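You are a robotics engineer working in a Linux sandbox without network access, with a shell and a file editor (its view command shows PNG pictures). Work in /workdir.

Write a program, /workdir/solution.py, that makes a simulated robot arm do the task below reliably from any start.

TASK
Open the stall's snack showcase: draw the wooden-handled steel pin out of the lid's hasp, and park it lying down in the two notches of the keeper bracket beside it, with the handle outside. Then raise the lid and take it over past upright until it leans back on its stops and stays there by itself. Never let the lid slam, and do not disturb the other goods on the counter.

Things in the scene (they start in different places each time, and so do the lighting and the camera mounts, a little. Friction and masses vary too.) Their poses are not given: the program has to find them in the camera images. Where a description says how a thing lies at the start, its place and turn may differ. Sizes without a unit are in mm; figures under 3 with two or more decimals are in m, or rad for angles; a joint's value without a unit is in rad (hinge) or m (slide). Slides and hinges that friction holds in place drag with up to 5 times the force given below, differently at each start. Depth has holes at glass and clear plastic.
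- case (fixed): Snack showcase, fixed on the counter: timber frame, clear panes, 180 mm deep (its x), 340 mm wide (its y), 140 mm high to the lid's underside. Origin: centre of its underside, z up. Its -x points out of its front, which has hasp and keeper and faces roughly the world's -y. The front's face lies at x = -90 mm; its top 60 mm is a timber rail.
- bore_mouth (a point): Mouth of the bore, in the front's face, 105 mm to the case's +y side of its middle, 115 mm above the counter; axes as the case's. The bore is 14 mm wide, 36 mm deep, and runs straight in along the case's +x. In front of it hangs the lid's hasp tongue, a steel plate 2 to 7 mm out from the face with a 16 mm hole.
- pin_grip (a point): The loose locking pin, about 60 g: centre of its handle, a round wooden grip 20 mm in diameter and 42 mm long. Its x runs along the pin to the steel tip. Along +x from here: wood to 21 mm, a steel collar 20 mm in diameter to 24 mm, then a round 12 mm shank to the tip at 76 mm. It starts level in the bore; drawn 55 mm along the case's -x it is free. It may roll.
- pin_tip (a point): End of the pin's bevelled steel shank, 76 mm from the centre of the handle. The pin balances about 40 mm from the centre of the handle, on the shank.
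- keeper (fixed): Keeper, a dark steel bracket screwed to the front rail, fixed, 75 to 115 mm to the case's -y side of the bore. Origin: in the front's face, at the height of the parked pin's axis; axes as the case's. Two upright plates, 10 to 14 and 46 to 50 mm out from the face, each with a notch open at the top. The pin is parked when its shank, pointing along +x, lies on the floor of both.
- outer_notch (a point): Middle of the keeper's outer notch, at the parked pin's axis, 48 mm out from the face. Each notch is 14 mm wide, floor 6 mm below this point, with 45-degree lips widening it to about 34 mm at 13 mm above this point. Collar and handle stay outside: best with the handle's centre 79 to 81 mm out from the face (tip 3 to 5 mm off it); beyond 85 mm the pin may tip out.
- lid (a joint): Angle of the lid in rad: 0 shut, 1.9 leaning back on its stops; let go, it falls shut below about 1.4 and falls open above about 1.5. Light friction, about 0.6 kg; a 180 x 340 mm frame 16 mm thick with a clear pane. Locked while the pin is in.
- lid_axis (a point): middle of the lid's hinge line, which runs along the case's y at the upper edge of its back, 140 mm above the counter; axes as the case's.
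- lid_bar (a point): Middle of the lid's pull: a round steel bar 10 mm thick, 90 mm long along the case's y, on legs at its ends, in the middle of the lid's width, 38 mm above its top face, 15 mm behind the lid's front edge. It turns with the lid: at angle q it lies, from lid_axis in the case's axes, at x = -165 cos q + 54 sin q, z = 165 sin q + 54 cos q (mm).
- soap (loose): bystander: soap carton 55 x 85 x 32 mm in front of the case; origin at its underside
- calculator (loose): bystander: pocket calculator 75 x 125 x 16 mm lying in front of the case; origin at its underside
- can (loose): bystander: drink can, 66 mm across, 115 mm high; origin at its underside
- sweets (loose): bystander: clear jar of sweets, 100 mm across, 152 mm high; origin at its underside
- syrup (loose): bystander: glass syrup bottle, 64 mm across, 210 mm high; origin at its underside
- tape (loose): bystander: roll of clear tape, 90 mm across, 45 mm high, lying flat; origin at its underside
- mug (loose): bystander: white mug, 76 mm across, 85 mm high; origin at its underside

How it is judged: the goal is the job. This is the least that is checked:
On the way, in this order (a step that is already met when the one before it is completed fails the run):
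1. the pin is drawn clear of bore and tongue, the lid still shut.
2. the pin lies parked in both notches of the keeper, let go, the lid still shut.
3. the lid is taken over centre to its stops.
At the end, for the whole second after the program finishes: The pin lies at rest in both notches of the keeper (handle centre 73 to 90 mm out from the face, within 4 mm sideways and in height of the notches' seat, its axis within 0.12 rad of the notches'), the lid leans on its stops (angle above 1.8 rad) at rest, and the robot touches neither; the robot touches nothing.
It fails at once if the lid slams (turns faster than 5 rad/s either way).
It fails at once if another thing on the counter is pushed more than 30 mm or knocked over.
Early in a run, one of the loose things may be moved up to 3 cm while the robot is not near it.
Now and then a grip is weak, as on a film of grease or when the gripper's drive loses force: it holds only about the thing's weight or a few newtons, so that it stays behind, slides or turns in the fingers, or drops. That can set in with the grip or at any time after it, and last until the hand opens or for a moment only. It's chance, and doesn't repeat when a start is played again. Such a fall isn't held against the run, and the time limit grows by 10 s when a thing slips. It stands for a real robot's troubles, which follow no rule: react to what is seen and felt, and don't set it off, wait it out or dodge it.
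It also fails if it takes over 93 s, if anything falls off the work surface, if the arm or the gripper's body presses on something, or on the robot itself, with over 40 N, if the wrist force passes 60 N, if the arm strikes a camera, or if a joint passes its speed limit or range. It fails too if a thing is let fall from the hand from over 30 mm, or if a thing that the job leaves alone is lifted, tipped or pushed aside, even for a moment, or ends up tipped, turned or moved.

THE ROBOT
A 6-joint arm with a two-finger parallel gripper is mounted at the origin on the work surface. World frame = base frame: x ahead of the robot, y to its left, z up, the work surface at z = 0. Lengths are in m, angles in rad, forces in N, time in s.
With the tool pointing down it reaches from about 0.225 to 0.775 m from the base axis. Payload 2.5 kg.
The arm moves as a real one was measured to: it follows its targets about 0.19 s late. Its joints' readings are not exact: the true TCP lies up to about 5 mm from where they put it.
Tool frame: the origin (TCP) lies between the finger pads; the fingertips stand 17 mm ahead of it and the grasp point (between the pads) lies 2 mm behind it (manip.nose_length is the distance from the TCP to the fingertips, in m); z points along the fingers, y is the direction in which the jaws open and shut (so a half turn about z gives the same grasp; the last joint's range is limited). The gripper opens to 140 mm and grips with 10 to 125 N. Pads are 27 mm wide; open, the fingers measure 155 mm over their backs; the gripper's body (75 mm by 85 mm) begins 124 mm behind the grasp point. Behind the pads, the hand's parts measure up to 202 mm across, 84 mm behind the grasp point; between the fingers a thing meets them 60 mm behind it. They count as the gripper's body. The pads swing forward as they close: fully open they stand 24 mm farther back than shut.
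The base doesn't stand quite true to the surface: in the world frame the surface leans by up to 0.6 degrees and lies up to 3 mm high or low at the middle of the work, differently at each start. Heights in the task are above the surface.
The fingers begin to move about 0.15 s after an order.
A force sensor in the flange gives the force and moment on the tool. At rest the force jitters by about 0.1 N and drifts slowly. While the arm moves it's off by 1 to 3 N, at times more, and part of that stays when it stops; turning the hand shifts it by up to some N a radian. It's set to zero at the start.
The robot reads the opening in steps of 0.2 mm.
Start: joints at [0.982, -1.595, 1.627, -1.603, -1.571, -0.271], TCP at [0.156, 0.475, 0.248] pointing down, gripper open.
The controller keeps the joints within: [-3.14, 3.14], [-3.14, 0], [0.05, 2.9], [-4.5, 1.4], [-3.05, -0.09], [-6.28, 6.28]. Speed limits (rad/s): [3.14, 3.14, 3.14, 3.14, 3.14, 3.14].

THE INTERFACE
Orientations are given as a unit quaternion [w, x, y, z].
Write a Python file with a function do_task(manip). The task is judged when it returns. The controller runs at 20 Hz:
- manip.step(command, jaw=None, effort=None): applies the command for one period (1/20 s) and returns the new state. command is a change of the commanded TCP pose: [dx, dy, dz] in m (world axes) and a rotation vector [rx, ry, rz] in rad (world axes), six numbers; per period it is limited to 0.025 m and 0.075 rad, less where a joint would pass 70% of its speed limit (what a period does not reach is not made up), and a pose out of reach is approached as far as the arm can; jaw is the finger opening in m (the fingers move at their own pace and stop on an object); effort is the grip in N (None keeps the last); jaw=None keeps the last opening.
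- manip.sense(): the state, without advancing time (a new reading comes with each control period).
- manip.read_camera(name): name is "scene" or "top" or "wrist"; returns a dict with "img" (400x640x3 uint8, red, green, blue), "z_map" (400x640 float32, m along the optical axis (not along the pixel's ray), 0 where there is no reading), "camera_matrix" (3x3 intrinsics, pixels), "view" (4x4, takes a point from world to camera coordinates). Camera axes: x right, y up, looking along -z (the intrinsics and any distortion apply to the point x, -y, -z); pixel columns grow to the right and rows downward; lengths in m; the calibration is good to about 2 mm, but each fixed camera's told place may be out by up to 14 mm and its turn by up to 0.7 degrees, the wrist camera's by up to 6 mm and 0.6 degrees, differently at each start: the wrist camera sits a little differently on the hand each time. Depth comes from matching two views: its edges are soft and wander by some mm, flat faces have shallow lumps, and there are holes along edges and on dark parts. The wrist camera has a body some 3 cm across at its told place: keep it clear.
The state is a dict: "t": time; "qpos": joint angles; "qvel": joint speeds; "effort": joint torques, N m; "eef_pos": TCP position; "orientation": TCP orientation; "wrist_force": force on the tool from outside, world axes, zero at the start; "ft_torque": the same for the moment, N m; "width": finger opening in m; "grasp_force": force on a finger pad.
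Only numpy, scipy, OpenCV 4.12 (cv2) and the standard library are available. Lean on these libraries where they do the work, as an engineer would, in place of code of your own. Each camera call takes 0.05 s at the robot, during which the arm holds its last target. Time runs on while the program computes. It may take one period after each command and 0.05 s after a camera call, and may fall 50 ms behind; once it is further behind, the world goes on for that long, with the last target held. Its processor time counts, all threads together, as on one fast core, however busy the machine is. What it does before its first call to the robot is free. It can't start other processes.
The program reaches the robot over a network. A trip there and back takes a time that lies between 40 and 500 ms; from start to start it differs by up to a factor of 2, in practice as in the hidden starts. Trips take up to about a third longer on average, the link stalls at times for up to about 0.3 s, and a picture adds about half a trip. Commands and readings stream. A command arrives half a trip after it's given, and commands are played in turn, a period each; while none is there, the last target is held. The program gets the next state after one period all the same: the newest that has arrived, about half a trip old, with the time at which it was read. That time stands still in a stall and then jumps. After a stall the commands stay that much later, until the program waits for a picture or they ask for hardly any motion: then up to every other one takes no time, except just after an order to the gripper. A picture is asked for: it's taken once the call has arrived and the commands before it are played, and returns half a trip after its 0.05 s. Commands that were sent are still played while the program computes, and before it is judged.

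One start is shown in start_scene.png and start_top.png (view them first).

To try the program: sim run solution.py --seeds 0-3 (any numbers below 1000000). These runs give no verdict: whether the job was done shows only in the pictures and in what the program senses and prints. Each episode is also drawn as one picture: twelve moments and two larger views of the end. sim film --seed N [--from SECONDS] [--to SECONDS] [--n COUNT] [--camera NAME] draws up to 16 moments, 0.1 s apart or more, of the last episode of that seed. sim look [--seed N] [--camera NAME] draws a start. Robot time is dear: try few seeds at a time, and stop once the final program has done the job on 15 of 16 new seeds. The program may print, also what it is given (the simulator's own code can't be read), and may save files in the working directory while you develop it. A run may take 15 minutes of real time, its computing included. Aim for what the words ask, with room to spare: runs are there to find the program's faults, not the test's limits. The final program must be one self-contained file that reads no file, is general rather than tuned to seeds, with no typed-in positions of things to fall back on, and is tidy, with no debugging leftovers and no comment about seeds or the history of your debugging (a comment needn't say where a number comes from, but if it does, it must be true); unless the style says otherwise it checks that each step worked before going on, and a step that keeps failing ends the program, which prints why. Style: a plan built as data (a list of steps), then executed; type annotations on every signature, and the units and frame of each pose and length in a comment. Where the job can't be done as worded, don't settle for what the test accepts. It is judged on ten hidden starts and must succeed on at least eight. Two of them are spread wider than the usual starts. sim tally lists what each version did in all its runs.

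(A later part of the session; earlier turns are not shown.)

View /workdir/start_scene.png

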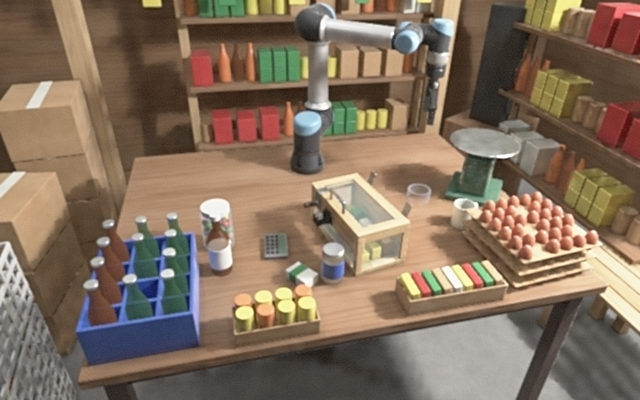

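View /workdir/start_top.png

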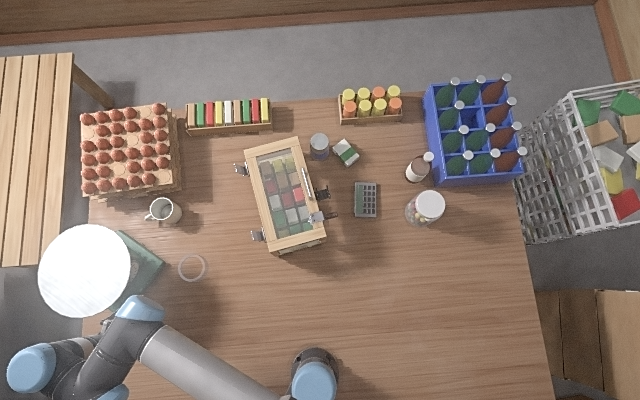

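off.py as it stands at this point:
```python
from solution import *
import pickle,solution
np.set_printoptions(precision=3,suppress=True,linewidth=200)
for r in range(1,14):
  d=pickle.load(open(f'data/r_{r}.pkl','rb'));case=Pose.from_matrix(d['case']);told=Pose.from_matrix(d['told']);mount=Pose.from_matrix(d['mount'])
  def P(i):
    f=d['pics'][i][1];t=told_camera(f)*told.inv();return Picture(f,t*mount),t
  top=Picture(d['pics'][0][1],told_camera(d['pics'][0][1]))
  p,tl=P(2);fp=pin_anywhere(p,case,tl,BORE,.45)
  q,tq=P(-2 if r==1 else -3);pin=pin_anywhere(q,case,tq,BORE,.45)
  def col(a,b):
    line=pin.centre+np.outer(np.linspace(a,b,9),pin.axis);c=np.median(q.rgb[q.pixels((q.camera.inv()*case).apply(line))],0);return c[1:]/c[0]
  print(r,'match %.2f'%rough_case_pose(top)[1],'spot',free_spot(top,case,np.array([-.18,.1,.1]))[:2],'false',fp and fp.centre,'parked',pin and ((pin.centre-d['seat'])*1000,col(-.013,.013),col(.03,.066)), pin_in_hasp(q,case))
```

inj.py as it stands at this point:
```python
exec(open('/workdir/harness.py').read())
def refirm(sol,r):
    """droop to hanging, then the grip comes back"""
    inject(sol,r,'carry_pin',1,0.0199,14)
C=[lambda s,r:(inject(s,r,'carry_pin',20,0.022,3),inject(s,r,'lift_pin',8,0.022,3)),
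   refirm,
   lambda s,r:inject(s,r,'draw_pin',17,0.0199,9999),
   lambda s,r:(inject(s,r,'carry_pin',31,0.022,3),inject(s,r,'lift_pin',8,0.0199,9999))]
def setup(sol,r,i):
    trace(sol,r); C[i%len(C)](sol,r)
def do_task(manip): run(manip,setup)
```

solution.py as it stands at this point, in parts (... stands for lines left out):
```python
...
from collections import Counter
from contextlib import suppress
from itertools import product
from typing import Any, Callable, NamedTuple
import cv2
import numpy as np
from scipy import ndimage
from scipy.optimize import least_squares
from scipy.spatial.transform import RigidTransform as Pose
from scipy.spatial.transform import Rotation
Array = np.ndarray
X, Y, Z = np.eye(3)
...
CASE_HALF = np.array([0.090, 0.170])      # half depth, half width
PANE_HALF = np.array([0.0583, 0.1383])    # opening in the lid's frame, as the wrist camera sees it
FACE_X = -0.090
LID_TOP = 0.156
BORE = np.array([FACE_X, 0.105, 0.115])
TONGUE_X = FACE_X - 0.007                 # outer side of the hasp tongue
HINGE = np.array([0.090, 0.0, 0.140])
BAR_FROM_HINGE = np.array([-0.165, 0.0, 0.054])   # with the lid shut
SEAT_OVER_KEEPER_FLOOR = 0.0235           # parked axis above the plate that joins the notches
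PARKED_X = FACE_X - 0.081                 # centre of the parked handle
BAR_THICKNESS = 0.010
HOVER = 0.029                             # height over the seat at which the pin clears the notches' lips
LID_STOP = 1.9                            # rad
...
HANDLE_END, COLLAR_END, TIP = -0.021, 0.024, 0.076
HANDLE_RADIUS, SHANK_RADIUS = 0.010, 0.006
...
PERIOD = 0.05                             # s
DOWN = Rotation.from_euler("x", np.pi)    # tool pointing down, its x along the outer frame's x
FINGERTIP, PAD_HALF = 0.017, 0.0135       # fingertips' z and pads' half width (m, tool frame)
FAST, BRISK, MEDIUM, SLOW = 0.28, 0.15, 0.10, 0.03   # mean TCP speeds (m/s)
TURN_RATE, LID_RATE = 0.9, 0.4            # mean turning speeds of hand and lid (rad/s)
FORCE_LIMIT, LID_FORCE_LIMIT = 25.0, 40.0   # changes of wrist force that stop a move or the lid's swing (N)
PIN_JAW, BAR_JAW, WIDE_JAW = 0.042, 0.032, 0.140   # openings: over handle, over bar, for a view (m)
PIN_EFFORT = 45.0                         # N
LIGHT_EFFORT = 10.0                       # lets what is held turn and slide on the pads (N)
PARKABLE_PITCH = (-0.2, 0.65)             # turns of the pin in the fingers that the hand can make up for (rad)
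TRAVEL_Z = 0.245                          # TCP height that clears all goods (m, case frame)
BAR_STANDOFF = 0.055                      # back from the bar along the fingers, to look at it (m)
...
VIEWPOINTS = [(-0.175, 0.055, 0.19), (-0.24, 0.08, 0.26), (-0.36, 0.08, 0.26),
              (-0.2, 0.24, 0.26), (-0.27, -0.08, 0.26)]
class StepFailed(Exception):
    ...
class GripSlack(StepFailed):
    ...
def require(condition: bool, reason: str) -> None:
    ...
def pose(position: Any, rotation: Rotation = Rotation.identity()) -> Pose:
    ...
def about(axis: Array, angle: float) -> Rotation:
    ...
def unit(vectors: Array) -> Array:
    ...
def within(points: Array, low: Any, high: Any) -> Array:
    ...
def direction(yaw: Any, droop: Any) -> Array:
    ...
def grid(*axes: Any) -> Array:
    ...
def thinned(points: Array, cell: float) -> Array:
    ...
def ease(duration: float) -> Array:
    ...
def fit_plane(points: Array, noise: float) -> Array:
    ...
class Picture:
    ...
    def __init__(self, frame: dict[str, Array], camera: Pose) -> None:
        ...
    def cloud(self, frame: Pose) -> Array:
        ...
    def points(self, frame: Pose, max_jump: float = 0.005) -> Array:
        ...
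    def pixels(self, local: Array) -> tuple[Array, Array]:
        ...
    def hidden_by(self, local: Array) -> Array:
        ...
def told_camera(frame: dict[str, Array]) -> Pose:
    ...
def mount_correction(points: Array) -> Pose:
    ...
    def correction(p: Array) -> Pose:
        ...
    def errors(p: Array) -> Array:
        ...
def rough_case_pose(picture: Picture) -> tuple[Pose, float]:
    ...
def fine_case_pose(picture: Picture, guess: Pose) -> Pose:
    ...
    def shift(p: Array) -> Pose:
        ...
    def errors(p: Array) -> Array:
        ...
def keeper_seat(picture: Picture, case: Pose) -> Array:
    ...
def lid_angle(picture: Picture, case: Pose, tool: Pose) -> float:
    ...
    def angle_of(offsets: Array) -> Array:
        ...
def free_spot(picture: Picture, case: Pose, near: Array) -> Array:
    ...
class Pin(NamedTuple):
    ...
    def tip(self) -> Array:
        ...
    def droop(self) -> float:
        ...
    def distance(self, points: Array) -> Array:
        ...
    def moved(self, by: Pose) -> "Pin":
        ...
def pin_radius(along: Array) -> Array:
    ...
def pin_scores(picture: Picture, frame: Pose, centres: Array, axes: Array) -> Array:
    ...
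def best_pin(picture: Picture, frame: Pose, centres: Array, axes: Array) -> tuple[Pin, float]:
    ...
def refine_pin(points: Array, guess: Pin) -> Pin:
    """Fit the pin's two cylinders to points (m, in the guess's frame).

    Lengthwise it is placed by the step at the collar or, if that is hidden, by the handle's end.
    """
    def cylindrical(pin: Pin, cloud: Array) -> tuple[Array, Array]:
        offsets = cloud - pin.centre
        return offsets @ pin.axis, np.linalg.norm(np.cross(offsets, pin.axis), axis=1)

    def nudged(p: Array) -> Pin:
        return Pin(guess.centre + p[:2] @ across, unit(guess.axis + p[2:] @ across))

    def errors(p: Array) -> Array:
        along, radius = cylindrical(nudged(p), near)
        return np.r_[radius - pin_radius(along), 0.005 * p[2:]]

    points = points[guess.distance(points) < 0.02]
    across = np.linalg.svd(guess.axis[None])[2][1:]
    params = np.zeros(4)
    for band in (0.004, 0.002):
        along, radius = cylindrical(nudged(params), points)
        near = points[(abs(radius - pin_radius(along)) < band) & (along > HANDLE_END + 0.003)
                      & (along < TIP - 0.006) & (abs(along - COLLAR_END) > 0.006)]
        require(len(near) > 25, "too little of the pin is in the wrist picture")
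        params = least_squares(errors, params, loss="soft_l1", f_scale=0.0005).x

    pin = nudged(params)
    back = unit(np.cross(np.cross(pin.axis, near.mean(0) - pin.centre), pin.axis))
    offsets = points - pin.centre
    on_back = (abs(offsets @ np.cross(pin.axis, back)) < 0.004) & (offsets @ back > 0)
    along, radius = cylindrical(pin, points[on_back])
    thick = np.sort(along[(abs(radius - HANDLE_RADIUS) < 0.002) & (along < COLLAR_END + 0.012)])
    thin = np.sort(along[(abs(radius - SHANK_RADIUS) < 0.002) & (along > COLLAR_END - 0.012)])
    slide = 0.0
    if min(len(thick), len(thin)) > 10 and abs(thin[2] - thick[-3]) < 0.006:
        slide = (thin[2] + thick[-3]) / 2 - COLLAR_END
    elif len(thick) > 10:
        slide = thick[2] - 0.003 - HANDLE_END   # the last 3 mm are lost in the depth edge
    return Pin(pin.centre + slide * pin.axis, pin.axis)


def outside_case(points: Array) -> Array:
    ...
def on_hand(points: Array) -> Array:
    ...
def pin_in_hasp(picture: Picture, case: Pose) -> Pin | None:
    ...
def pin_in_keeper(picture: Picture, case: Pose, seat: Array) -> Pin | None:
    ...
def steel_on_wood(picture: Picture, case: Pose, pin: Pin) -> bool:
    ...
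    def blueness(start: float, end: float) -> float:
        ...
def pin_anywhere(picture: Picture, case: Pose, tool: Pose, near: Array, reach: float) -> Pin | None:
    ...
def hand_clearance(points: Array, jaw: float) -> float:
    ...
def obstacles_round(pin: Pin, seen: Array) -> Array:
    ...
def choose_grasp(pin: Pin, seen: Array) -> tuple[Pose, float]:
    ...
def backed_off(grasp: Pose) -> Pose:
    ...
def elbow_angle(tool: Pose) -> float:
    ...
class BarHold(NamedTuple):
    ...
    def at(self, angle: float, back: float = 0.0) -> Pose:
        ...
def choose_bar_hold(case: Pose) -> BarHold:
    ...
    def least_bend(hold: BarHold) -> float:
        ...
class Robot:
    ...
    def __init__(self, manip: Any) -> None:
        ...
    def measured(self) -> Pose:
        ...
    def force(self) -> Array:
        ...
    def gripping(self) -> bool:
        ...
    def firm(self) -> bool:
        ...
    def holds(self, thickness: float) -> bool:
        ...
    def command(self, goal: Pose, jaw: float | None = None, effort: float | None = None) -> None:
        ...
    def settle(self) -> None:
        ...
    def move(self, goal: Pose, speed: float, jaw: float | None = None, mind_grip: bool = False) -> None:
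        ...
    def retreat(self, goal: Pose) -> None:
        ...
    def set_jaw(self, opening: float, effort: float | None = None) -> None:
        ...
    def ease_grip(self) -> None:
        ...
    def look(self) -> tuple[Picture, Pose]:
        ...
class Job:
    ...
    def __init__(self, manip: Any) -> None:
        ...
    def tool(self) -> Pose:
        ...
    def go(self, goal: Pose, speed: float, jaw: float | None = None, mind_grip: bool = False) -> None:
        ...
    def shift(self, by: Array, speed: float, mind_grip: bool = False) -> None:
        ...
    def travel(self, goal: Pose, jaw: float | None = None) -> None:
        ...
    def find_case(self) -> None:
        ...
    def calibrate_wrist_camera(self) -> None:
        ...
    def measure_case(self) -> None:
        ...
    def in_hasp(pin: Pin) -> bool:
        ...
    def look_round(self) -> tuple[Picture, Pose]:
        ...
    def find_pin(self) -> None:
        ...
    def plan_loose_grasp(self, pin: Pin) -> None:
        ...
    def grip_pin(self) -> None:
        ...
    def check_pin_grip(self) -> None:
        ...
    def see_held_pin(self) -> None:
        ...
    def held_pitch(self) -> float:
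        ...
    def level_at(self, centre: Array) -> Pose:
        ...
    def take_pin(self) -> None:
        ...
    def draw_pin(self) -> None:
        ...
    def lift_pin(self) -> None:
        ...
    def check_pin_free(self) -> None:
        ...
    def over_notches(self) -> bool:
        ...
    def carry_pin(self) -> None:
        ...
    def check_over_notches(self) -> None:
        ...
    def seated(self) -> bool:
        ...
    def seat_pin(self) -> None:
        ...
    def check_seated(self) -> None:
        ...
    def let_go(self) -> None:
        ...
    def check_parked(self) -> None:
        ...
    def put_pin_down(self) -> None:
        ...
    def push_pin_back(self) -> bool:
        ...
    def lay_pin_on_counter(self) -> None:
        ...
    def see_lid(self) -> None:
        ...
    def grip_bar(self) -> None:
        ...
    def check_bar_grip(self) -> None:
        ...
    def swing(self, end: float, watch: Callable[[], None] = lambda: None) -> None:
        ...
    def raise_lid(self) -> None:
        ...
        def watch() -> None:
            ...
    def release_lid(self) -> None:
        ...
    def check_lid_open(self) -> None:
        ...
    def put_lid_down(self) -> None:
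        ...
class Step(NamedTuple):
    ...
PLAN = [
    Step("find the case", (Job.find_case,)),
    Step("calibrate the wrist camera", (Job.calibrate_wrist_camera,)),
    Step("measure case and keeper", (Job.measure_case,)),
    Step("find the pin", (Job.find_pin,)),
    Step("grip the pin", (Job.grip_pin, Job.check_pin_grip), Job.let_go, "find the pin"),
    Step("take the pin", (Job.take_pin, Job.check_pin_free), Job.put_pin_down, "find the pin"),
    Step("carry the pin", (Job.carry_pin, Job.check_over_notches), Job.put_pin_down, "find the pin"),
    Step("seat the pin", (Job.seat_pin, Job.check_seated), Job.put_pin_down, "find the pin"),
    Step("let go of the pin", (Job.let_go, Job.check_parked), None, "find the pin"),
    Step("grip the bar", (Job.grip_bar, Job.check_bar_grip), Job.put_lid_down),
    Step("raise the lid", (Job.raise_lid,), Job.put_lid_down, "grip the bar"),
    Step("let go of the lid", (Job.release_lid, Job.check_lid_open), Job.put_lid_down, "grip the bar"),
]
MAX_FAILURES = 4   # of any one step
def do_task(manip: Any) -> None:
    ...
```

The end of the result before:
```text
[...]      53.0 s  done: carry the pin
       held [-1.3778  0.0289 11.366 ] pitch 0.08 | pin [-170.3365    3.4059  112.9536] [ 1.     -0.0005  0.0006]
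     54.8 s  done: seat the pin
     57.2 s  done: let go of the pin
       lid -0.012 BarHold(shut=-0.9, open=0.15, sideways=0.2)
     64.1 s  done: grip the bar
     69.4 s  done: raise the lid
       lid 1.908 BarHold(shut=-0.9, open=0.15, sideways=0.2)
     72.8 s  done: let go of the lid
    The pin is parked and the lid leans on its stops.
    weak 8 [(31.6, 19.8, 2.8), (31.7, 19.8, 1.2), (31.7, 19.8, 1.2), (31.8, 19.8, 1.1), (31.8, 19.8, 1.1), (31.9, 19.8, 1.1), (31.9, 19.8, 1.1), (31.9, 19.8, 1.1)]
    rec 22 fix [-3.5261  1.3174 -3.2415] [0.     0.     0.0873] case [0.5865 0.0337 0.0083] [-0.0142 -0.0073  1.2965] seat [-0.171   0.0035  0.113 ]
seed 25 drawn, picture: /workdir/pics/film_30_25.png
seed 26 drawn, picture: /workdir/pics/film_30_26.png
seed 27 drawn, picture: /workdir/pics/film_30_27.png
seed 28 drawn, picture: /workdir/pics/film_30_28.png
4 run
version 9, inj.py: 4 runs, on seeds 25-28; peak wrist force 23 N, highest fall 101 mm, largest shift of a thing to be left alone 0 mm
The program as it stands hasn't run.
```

```bash
cd /workdir; cp solution.py /tmp/old_solution.py; python3 - <<'E'
s=open('solution.py').read()
i=s.index("    thick = np.sort(along["); j=s.index("    return Pin(pin.centre + slide * pin.axis, pin.axis)")
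s=s[:i]+'''    thick = along[abs(radius - HANDLE_RADIUS) < 0.002]
    thin = along[abs(radius - SHANK_RADIUS) < 0.002]
    steps = COLLAR_END + np.arange(-0.012, 0.012, 0.0002)[:, None]   # places the step might be at
    slide = 0.0
    if min((abs(part - COLLAR_END) < 0.012).sum() for part in (thick, thin)) > 10:
        misfits = (thick > steps).sum(1) + (thin < steps).sum(1)
        slide = np.median(steps[misfits <= misfits.min() + 1]) - COLLAR_END
    elif len(thick) > 10:
        slide = np.sort(thick)[2] - 0.003 - HANDLE_END   # the last 3 mm are lost in the depth edge
'''+s[j:]
open('solution.py','w').write(s)
E
cat > off3.py <<'E'
import sys;sys.path.insert(0,'/tmp')
import old_solution as O, solution as N, pickle, numpy as np, types
from solution import Pose,Picture,told_camera,Pin,X
np.set_printoptions(precision=1,suppress=True,linewidth=200)
for r in [2,3,4,8,9,10,11,12,13,14,15,16,18,19,20,21,22,23]:
  d=pickle.load(open(f'data/r_{r}.pkl','rb'));case=Pose.from_matrix(d['case']);told=Pose.from_matrix(d['told']);mount=Pose.from_matrix(d['mount'])
  out=[]
  for M in(O,N):
    xs=[]
    n=len(d['pics']);ks=[k for k in range(4,n) if 0.012<d['pics'][k][2]['width']<0.0205][-3:]
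    for k in ks:
      f=d['pics'][k][1];t=told_camera(f)*told.inv();p=M.Picture(f,t*mount)
      j=object.__new__(M.Job);j.case=case;j.held=M.Pin(np.zeros(3),X);j.robot=types.SimpleNamespace(look=lambda:(p,t),gripping=True)
      j.see_held_pin();xs.append(j.held.centre[0]*1000)
    f=d['pics'][3][1];t=told_camera(f)*told.inv();xs.append(M.pin_in_hasp(M.Picture(f,t*mount),case).centre[0]*1000)
    out.append(np.array(xs))
  print(r,*out)
E
python3 off3.py
```

```text
2 [   0.3    0.2    0.8 -125.5] [   0.4    0.4    0.6 -125.5]
3 [   1.4    1.4    1.1 -122.5] [   1.5    1.     1.  -122.5]
4 [   0.6    0.2    0.5 -122.7] [   0.6    0.6    0.3 -122.7]
8 [   1.7    1.8    1.8 -124.3] [   1.4    1.9    1.8 -124.3]
9 [   0.2    0.1    0.3 -122.2] [   0.2    0.1    0.6 -122.2]
10 [   0.3    0.9    0.7 -124.1] [   0.5    1.2    0.7 -124.1]
11 [   0.5   -1.4    0.4 -125.2] [   0.4    0.8    0.5 -125.1]
12 [   1.3    1.2    1.2 -122.8] [   1.5    1.6    1.4 -122.8]
13 [  -0.6   -0.6   -0.6 -122.6] [  -0.3   -0.6   -0.4 -122.6]
14 [   0.5    0.1    0.1 -121.9] [   0.4    0.4    0.3 -121.9]
15 [  -0.4   -0.1   -0.1 -124.4] [  -0.3   -0.1    0.2 -124.4]
16 [  -0.    -0.1    0.1 -125.5] [   0.    -0.1   -0.  -125.4]
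18 [  -0.3    1.4    1.4 -122.6] [   1.3    1.4    1.4 -122.6]
19 [  -1.9   -1.9   -1.8 -122.8] [  -1.9   -1.9   -1.8 -122.8]
20 [  -1.3   -1.1   -1.4 -124. ] [  -1.3   -1.2   -1.3 -124. ]
21 [  -2.6   -4.2   -2.7 -125.3] [  -2.4   -2.4   -2.4 -125.2]
22 [  -1.8   -2.    -1.4 -123.3] [  -1.8   -2.1   -1.6 -123.3]
23 [   4.1    6.1    3.8 -125.1] [   5.3    6.2    5.8 -125.1]
```

```bash
cd /workdir; cat > inj.py <<'E'
exec(open('/workdir/harness.py').read())
C=[lambda s,r:inject(s,r,'draw_pin',9,0.0199,9999),lambda s,r:inject(s,r,'draw_pin',13,0.0199,9999)]
def setup(sol,r,i):
    trace(sol,r); C[i%len(C)](sol,r)
def do_task(manip): run(manip,setup)
E
sim run inj.py --seeds 29-30 | grep -v "done: \(find the case\|calib\|measure\)"
```

```text
seed 29: ran (47.38 s, 0.69 s of it while the program computed)
  peaks (forces smoothed over 0.04 s; joint_speed as a share of its limit): {'wrist_N': 9.47, 'joint_speed': 0.41}
  printed:
      6.5 s  done: find the pin
      9.7 s  done: grip the pin
       INJECT draw_pin 0.0199 9999 10.0667
     10.7 s  failed: take the pin: the grip went slack
       held [ 0.7    -0.001  -0.1876] pitch 0.00 | pin [-147.0956  105.3725  114.1027] [ 1.     -0.0038 -0.0005]
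       held [ 1.1001 -0.0873 -0.1025] pitch 0.01 | pin [-133.6229  105.4021  114.0181] [ 1.     -0.0034 -0.0085]
     16.5 s  done: find the pin
     19.6 s  done: grip the pin
       held [0.1999 0.0211 0.3033] pitch 0.01 | pin [-187.0856  105.7475  104.4848] [ 0.9956 -0.0045  0.0935]
     22.4 s  done: take the pin
       held [-0.4    -0.035   0.3974] pitch 0.01 | pin [-172.5951   -8.4472  124.0441] [ 1.     -0.0076 -0.    ]
     26.0 s  done: carry the pin
       held [-0.4     0.0841  0.3618] pitch 0.01 | pin [-171.0011   -8.6345  113.2255] [ 1.     -0.0057 -0.0012]
       seat err [-0.0011 -0.1179  0.0402] True
       seat err [-0.0011 -0.1179  0.0402] True
     27.9 s  done: seat the pin
       seat err [-0.1    -0.0696 -0.8302] True
     30.3 s  done: let go of the pin
       lid -0.008 BarHold(shut=-0.9, open=0.15, sideways=0.0)
     37.2 s  done: grip the bar
     42.4 s  done: raise the lid
       lid 1.904 BarHold(shut=-0.9, open=0.15, sideways=0.0)
     45.9 s  done: let go of the lid
    The pin is parked and the lid leans on its stops.
    weak 0 []
    rec 24 fix [ 1.9415 -1.5452  1.6818] [-0.     -0.      0.5835] case [0.5512 0.0781 0.004 ] [-0.0056  0.0136  1.4234] seat [-0.171  -0.0085  0.1132]
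seed 30: ran (44.63 s, 0.75 s of it while the program computed)
  peaks (forces smoothed over 0.04 s; joint_speed as a share of its limit): {'wrist_N': 6.86, 'joint_speed': 0.39}
  printed:
      6.0 s  done: find the pin
      8.9 s  done: grip the pin
       INJECT draw_pin 0.0199 9999 9.4667
      9.9 s  failed: take the pin: the grip went slack
       held [-0.3001 -0.252   0.6071] pitch -0.00 | pin [-151.639   105.6217  113.6014] [ 1.     -0.009   0.0025]
       held [-0.1985 -0.1929  0.6043] pitch 0.00 | pin [-133.9503  105.4022  113.6516] [ 1.     -0.003  -0.0048]
     15.4 s  done: find the pin
     18.4 s  done: grip the pin
       held [-0.6    -0.1864  0.9279] pitch 0.00 | pin [-187.8533  105.5148  104.2271] [ 0.9957 -0.0027  0.0929]
     20.9 s  done: take the pin
       held [-0.7001 -0.3404  0.9155] pitch 0.00 | pin [-172.0967   -8.5572  124.3235] [ 1.     -0.0095 -0.0011]
     24.4 s  done: carry the pin
       held [-1.0999 -0.3435  0.9525] pitch 0.01 | pin [-171.401    -8.9296  113.3253] [ 1.     -0.0086 -0.0015]
       seat err [-0.401   0.0059 -0.0307] True
       seat err [-0.401   0.0059 -0.0307] True
     26.0 s  done: seat the pin
       seat err [ 0.2    -0.2539 -0.5281] True
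     28.2 s  done: let go of the pin
       lid -0.007 BarHold(shut=-0.9, open=0.15, sideways=0.2)
     34.8 s  done: grip the bar
     40.1 s  done: raise the lid
       lid 1.912 BarHold(shut=-0.9, open=0.15, sideways=0.2)
     43.1 s  done: let go of the lid
    The pin is parked and the lid leans on its stops.
    weak 2 [(18.0, 21.7, 0.3), (34.6, 11.9, 4.6)]
    rec 25 fix [ 2.0687 -0.9798 -3.645 ] [-0.     -0.      0.1619] case [0.6163 0.1224 0.0043] [-0.007   0.0003  1.5099] seat [-0.171  -0.0089  0.1134]
seed 29 drawn, picture: /workdir/pics/film_32_29.png
seed 30 drawn, picture: /workdir/pics/film_32_30.png
2 run
```

```bash
cd /workdir; python3 - <<'E'
import ast,re
s=open('solution.py').read();t=ast.parse(s)
for n in ast.walk(t):
    if isinstance(n,ast.FunctionDef):
        if n.returns is None or any(a.annotation is None and a.arg!='self' for a in n.args.args): print('unannotated',n.name)
        if len(re.findall(r'\b'+n.name+r'\b',s))<2: print('unused',n.name)
for n in set(re.findall(r'\b[A-Z][A-Z_]{2,}\b',s)):
    if len(re.findall(r'\b'+n+r'\b',s))<2: print('const',n)
print([i+1 for i,l in enumerate(s.splitlines()) if len(l)>120],len(s.splitlines()))
E
sed -n '/^class Job/,/def take_pin/p' solution.py
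```

```text
unused do_task
const MORPH_TOPHAT
const TM_CCORR
const MORPH_GRADIENT
[] 1083
class Job:
    """The steps of the task and what they have found out. Poses are in the case frame unless noted."""

    def __init__(self, manip: Any) -> None:
        self.robot = Robot(manip)
        self.overview: Picture | None = None   # from the top camera, at the start
        self.case = Pose.identity()            # world
        self.seat = np.zeros(3)                # centre of the parked handle (m)
        self.pin = Pin(np.zeros(3), X)         # where the pin was last seen
        self.held = Pin(np.zeros(3), X)        # the pin in the hand (tool frame)
        self.surroundings = np.empty((0, 3))   # points seen while looking for the pin (m)
        self.grasp = Pose.identity()           # TCP pose for gripping the pin
        self.jaw = PIN_JAW                     # opening for that grasp (m)
        self.bar_hold = BarHold(0, 0, 0)
        self.lid = 0.0                         # the lid's angle (rad)

    @property
    def tool(self) -> Pose:
        """The commanded TCP pose."""
        return self.case.inv() * self.robot.target

    def go(self, goal: Pose, speed: float, jaw: float | None = None, mind_grip: bool = False) -> None:
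        """Move the TCP straight to a pose at a mean speed (m/s), optionally with a new opening (m)."""
        self.robot.move(self.case * goal, speed, jaw, mind_grip)

    def shift(self, by: Array, speed: float, mind_grip: bool = False) -> None:
        """Move the TCP by a vector (m) at a mean speed (m/s)."""
        self.go(pose(by) * self.tool, speed, mind_grip=mind_grip)

    def travel(self, goal: Pose, jaw: float | None = None) -> None:
        """Go to a pose from above: straight if it is near, else up and over the goods."""
        start = self.tool
        far = np.linalg.norm((goal.translation - start.translation)[:2]) > 0.08
        if far or (start.inv() * goal).rotation.magnitude() > 0.3:
            if start.translation[2] < TRAVEL_Z - 0.01:
                self.shift((TRAVEL_Z - start.translation[2]) * Z, BRISK)
            self.go(pose(max(0, TRAVEL_Z - goal.translation[2]) * Z) * goal, FAST, jaw)
        self.go(goal, BRISK, jaw)

    # -- the case

    def find_case(self) -> None:
        frame = self.robot.manip.read_camera("top")
        self.overview = Picture(frame, told_camera(frame))
        self.case, match = rough_case_pose(self.overview)
        require(match > 0.35, "the case is not in the top picture")

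    def calibrate_wrist_camera(self) -> None:
        robot = self.robot
        frame = robot.manip.read_camera("wrist")
        robot.told_mount = robot.measured.inv() * told_camera(frame)
        fingers = Picture(frame, robot.told_mount).points(Pose.identity(), 0.012)
        robot.mount = mount_correction(fingers) * robot.told_mount

    def measure_case(self) -> None:
        self.travel(pose(VIEWPOINTS[0], DOWN), PIN_JAW)
        picture, _ = self.robot.look()
        self.case = fine_case_pose(picture, self.case)
        self.seat = keeper_seat(picture, self.case)
        self.bar_hold = choose_bar_hold(self.case)

    # -- the pin

    @staticmethod
    def in_hasp(pin: Pin) -> bool:
        """Whether the pin's tip is in the bore or the tongue, or too near them to move sideways."""
        return bool(pin.tip[0] > TONGUE_X - 0.004 and np.linalg.norm((pin.tip - BORE)[1:]) < 0.012)

    def look_round(self) -> tuple[Picture, Pose]:
        """A wrist picture and its TCP pose (world); what it shows is added to the surroundings."""
        picture, tool = self.robot.look()
        seen = picture.points(self.case, 0.008)
        standing = self.surroundings[self.surroundings[:, 2] > 0.005]   # the counter is taken from the newest view
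        self.surroundings = np.r_[standing, seen[~on_hand((tool.inv() * self.case).apply(seen))]]
        return picture, tool

    def find_pin(self) -> None:
        """Find the pin, in the hasp or wherever it has got to, and choose how to grip it."""
        self.surroundings = np.empty((0, 3))
        for viewpoint in VIEWPOINTS:
            self.travel(pose(viewpoint, DOWN), PIN_JAW if viewpoint == VIEWPOINTS[0] else WIDE_JAW)
            picture, tool = self.look_round()
            if pin := pin_in_hasp(picture, self.case):
                self.pin, self.jaw = pin, PIN_JAW
                self.grasp = pose(pin.centre, about(Y, pin.droop) * DOWN)
                return
            if pin := (pin_in_keeper(picture, self.case, self.seat)
                       or pin_anywhere(picture, self.case, tool, BORE, 0.45)):
                self.plan_loose_grasp(pin)
                return
        raise StepFailed("the pin is nowhere to be seen")

    def plan_loose_grasp(self, pin: Pin) -> None:
        self.pin = pin
        self.surroundings = self.surroundings[pin.distance(self.surroundings) > HANDLE_RADIUS + 0.005]
        self.grasp, self.jaw = choose_grasp(pin, self.surroundings)

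    def grip_pin(self) -> None:
        self.travel(backed_off(self.grasp), self.jaw)
        if not self.in_hasp(self.pin):   # a loose pin may have rolled on: look again from close by
            self.go(self.grasp * pose(-0.07 * Z), BRISK)
            picture, tool = self.look_round()
            pin = pin_anywhere(picture, self.case, tool, self.pin.centre, 0.06)
            require(pin is not None, "the pin is no longer where it was seen")
            self.plan_loose_grasp(pin)
            if (self.tool.inv() * self.grasp).rotation.magnitude() > 0.15:
                self.go(backed_off(self.tool), BRISK)
                self.travel(backed_off(self.grasp), self.jaw)
            self.go(self.grasp * pose(-0.05 * Z), MEDIUM, self.jaw)
        self.go(self.grasp, 0.6 * MEDIUM)
        self.robot.settle()
        self.robot.set_jaw(0.0, PIN_EFFORT)
        self.held = self.pin.moved(self.tool.inv())

    def check_pin_grip(self) -> None:
        require(self.robot.holds(2 * HANDLE_RADIUS), "the fingers did not shut on the handle")
        require(self.robot.firm, "the grip on the handle is slack")

    def see_held_pin(self) -> None:
        """Measure how the pin lies between the fingers."""
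        picture, tool = self.robot.look()
        require(self.robot.gripping, "the pin is no longer in the hand")
        to_case = self.case.inv() * tool
        guided = self.in_hasp(self.held.moved(to_case))   # the bore hides the shank, but keeps it from turning
        pitches = self.held_pitch + np.arange(-0.06, 0.07, 0.06) if guided else np.arange(-1.02, 2.1, 0.06)
        x, z, pitch = grid(np.arange(-0.021, 0.034, 0.003), np.arange(-0.009, 0.031, 0.003), pitches).T
        self.held, score = best_pin(picture, tool, np.outer(x, X) + np.outer(z, Z), direction(0, -pitch))
        if score < 0.25 and not guided:   # a free pin is hard to see only when it hangs straight down
            self.held = Pin(np.zeros(3), to_case.rotation.inv().apply(-Z))
        elif self.held_pitch < 1.0:
            points = picture.points(tool, 0.007)
            with suppress(StepFailed):   # with too few points the coarse estimate stands
                self.held = refine_pin(points[(abs(points[:, 1]) < 0.008) & outside_case(to_case.apply(points))],
                                       self.held)
        self.pin = self.held.moved(to_case)

    @property
    def held_pitch(self) -> float:
        """How far the pin has turned in the fingers, its tip away from the palm (rad)."""
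        return float(np.arctan2(self.held.axis[2], self.held.axis[0]))

    def level_at(self, centre: Array) -> Pose:
        """The TCP pose that holds the pin level along +x, its handle at `centre` (m)."""
        rotation = DOWN * about(Y, np.clip(self.held_pitch, *PARKABLE_PITCH))
        return pose(centre - rotation.apply(self.held.centre * (X + Z)), rotation)

    def take_pin(self) -> None:
```

```bash
cd /workdir; md5sum solution.py; sim run solution.py --seeds 100-105 > final_a.txt; grep -v "done:\|printed" final_a.txt
```

```text
b8f6e700d542619115e1b827c4959199  solution.py
seed 100: ran (37.93 s, 0.48 s of it while the program computed)
  peaks (forces smoothed over 0.04 s; joint_speed as a share of its limit): {'wrist_N': 10.36, 'joint_speed': 0.36}
    The pin is parked and the lid leans on its stops.
seed 101: ran (35.06 s, 0.49 s of it while the program computed)
  peaks (forces smoothed over 0.04 s; joint_speed as a share of its limit): {'wrist_N': 14.69, 'joint_speed': 0.45}
    The pin is parked and the lid leans on its stops.
seed 102: ran (34.3 s, 0.53 s of it while the program computed)
  peaks (forces smoothed over 0.04 s; joint_speed as a share of its limit): {'wrist_N': 11.68, 'joint_speed': 0.39}
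    The pin is parked and the lid leans on its stops.
seed 103: ran (37.15 s, 0.53 s of it while the program computed)
  peaks (forces smoothed over 0.04 s; joint_speed as a share of its limit): {'wrist_N': 18.75, 'joint_speed': 0.47}
    The pin is parked and the lid leans on its stops.
seed 104: ran (39.88 s, 0.39 s of it while the program computed)
  peaks (forces smoothed over 0.04 s; joint_speed as a share of its limit): {'wrist_N': 9.8, 'joint_speed': 0.4}
      9.1 s  failed: take the pin: the grip went slack
    The pin is parked and the lid leans on its stops.
seed 105: ran (36.39 s, 0.28 s of it while the program computed)
  peaks (forces smoothed over 0.04 s; joint_speed as a share of its limit): {'wrist_N': 13.79, 'joint_speed': 0.43}
    The pin is parked and the lid leans on its stops.
seed 100 drawn, picture: /workdir/pics/film_38_100.png
seed 101 drawn, picture: /workdir/pics/film_38_101.png
seed 102 drawn, picture: /workdir/pics/film_38_102.png
seed 103 drawn, picture: /workdir/pics/film_38_103.png
seed 104 drawn, picture: /workdir/pics/film_38_104.png
seed 105 drawn, picture: /workdir/pics/film_38_105.png
6 run
```

```bash
cd /workdir; sim run solution.py --seeds 106-110 > final_b.txt; grep -v "done:\|printed" final_b.txt
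```

```text
seed 106: ran (35.53 s, 0.96 s of it while the program computed)
  peaks (forces smoothed over 0.04 s; joint_speed as a share of its limit): {'wrist_N': 10.68, 'joint_speed': 0.42}
    The pin is parked and the lid leans on its stops.
seed 107: ran (38.69 s, 1.02 s of it while the program computed)
  peaks (forces smoothed over 0.04 s; joint_speed as a share of its limit): {'wrist_N': 10.53, 'joint_speed': 0.44}
    The pin is parked and the lid leans on its stops.
seed 108: ran (37.82 s, 1.16 s of it while the program computed)
  peaks (forces smoothed over 0.04 s; joint_speed as a share of its limit): {'wrist_N': 11.46, 'joint_speed': 0.42}
    The pin is parked and the lid leans on its stops.
seed 109: ran (36.13 s, 0.75 s of it while the program computed)
  peaks (forces smoothed over 0.04 s; joint_speed as a share of its limit): {'wrist_N': 11.14, 'joint_speed': 0.4}
    The pin is parked and the lid leans on its stops.
seed 110: ran (34.86 s, 0.34 s of it while the program computed)
  peaks (forces smoothed over 0.04 s; joint_speed as a share of its limit): {'wrist_N': 10.59, 'joint_speed': 0.39}
    The pin is parked and the lid leans on its stops.
seed 106 drawn, picture: /workdir/pics/film_43_106.png
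seed 107 drawn, picture: /workdir/pics/film_43_107.png
seed 108 drawn, picture: /workdir/pics/film_43_108.png
seed 109 drawn, picture: /workdir/pics/film_43_109.png
seed 110 drawn, picture: /workdir/pics/film_43_110.png
5 run
```

```bash
cd /workdir; sim run solution.py --seeds 111-115 > final_c.txt; grep -v "done:\|printed" final_c.txt; sim tally; python3 - <<'E'
import glob,cv2,numpy as np
ims=[]
for s in range(100,116):
    im=cv2.imread(glob.glob(f'pics/film_*_{s}.png')[0])[675:]
    t=np.hstack([im[130:330,250:600],im[70:270,730:1080]]); cv2.putText(t,str(s),(4,20),0,.7,(0,255,255),2); ims.append(t)
cv2.imwrite('ends.png',np.vstack([np.hstack(ims[i:i+2]) for i in range(0,16,2)]))
E
```

View /workdir/ends.png

```text
seed 111: ran (39.19 s, 0.47 s of it while the program computed)
  peaks (forces smoothed over 0.04 s; joint_speed as a share of its limit): {'wrist_N': 11.28, 'joint_speed': 0.45}
    The pin is parked and the lid leans on its stops.
seed 112: ran (34.98 s, 0.39 s of it while the program computed)
  peaks (forces smoothed over 0.04 s; joint_speed as a share of its limit): {'wrist_N': 10.11, 'joint_speed': 0.35}
    The pin is parked and the lid leans on its stops.
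seed 113: ran (35.4 s, 0.59 s of it while the program computed)
  peaks (forces smoothed over 0.04 s; joint_speed as a share of its limit): {'wrist_N': 14.06, 'joint_speed': 0.43}
    The pin is parked and the lid leans on its stops.
seed 114: ran (34.84 s, 0.54 s of it while the program computed)
  peaks (forces smoothed over 0.04 s; joint_speed as a share of its limit): {'wrist_N': 11.99, 'joint_speed': 0.43}
    The pin is parked and the lid leans on its stops.
seed 115: ran (38.27 s, 0.47 s of it while the program computed)
  peaks (forces smoothed over 0.04 s; joint_speed as a share of its limit): {'wrist_N': 7.79, 'joint_speed': 0.46}
    The pin is parked and the lid leans on its stops.
seed 111 drawn, picture: /workdir/pics/film_48_111.png
seed 112 drawn, picture: /workdir/pics/film_48_112.png
seed 113 drawn, picture: /workdir/pics/film_48_113.png
seed 114 drawn, picture: /workdir/pics/film_48_114.png
seed 115 drawn, picture: /workdir/pics/film_48_115.png
5 run
version 1, probe0.py: 2 runs, on seeds 0-1; peak wrist force 0 N, highest fall 0 mm, largest shift of a thing to be left alone 0 mm
version 2, probe1.py: 2 runs, on seeds 2-3; peak wrist force 1 N, highest fall 0 mm, largest shift of a thing to be left alone 0 mm
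version 3, dev.py: 2 runs, on seeds 4; peak wrist force 14 N, highest fall 0 mm, largest shift of a thing to be left alone 0 mm
version 4, inj.py: 3 runs, on seeds 5-7; peak wrist force 18 N, highest fall 0 mm, largest shift of a thing to be left alone 0 mm
version 5, inj.py: 3 runs, on seeds 8-10; peak wrist force 18 N, highest fall 62 mm, largest shift of a thing to be left alone 0 mm
version 6, touch.py: 2 runs, on seeds 11-12; peak wrist force 25 N, highest fall 0 mm, largest shift of a thing to be left alone 0 mm
version 7, dev.py: 6 runs, on seeds 13-18; peak wrist force 23 N, highest fall 0 mm, largest shift of a thing to be left alone 0 mm
version 8, inj.py: 6 runs, on seeds 19-24; peak wrist force 61 N, highest fall 41 mm, largest shift of a thing to be left alone 1 mm
version 9, inj.py: 4 runs, on seeds 25-28; peak wrist force 23 N, highest fall 101 mm, largest shift of a thing to be left alone 0 mm
version 10, inj.py: 2 runs, on seeds 29-30; peak wrist force 10 N, highest fall 0 mm, largest shift of a thing to be left alone 0 mm
version 11, solution.py as it stands: 16 runs, on seeds 100-115; peak wrist force 19 N, highest fall 0 mm, largest shift of a thing to be left alone 0 mm
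```

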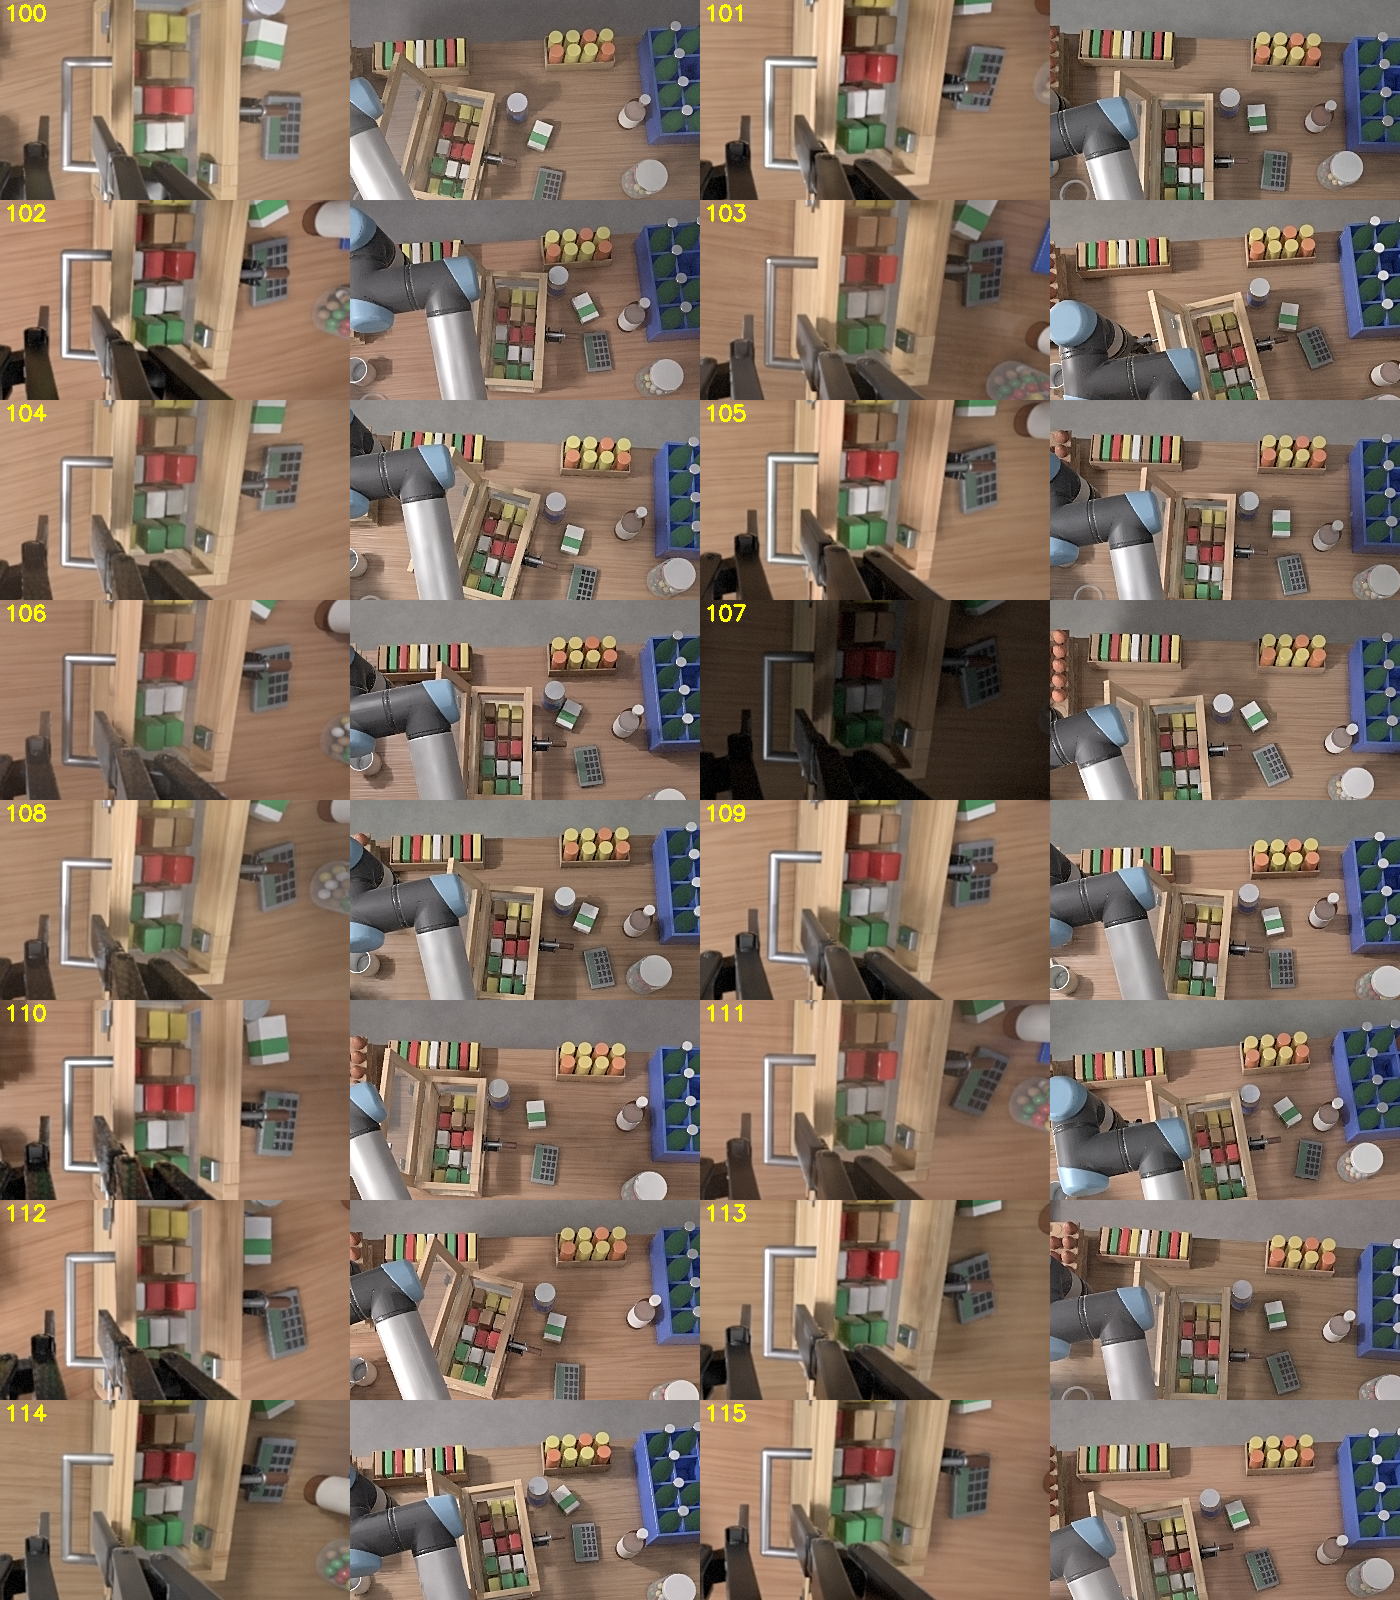

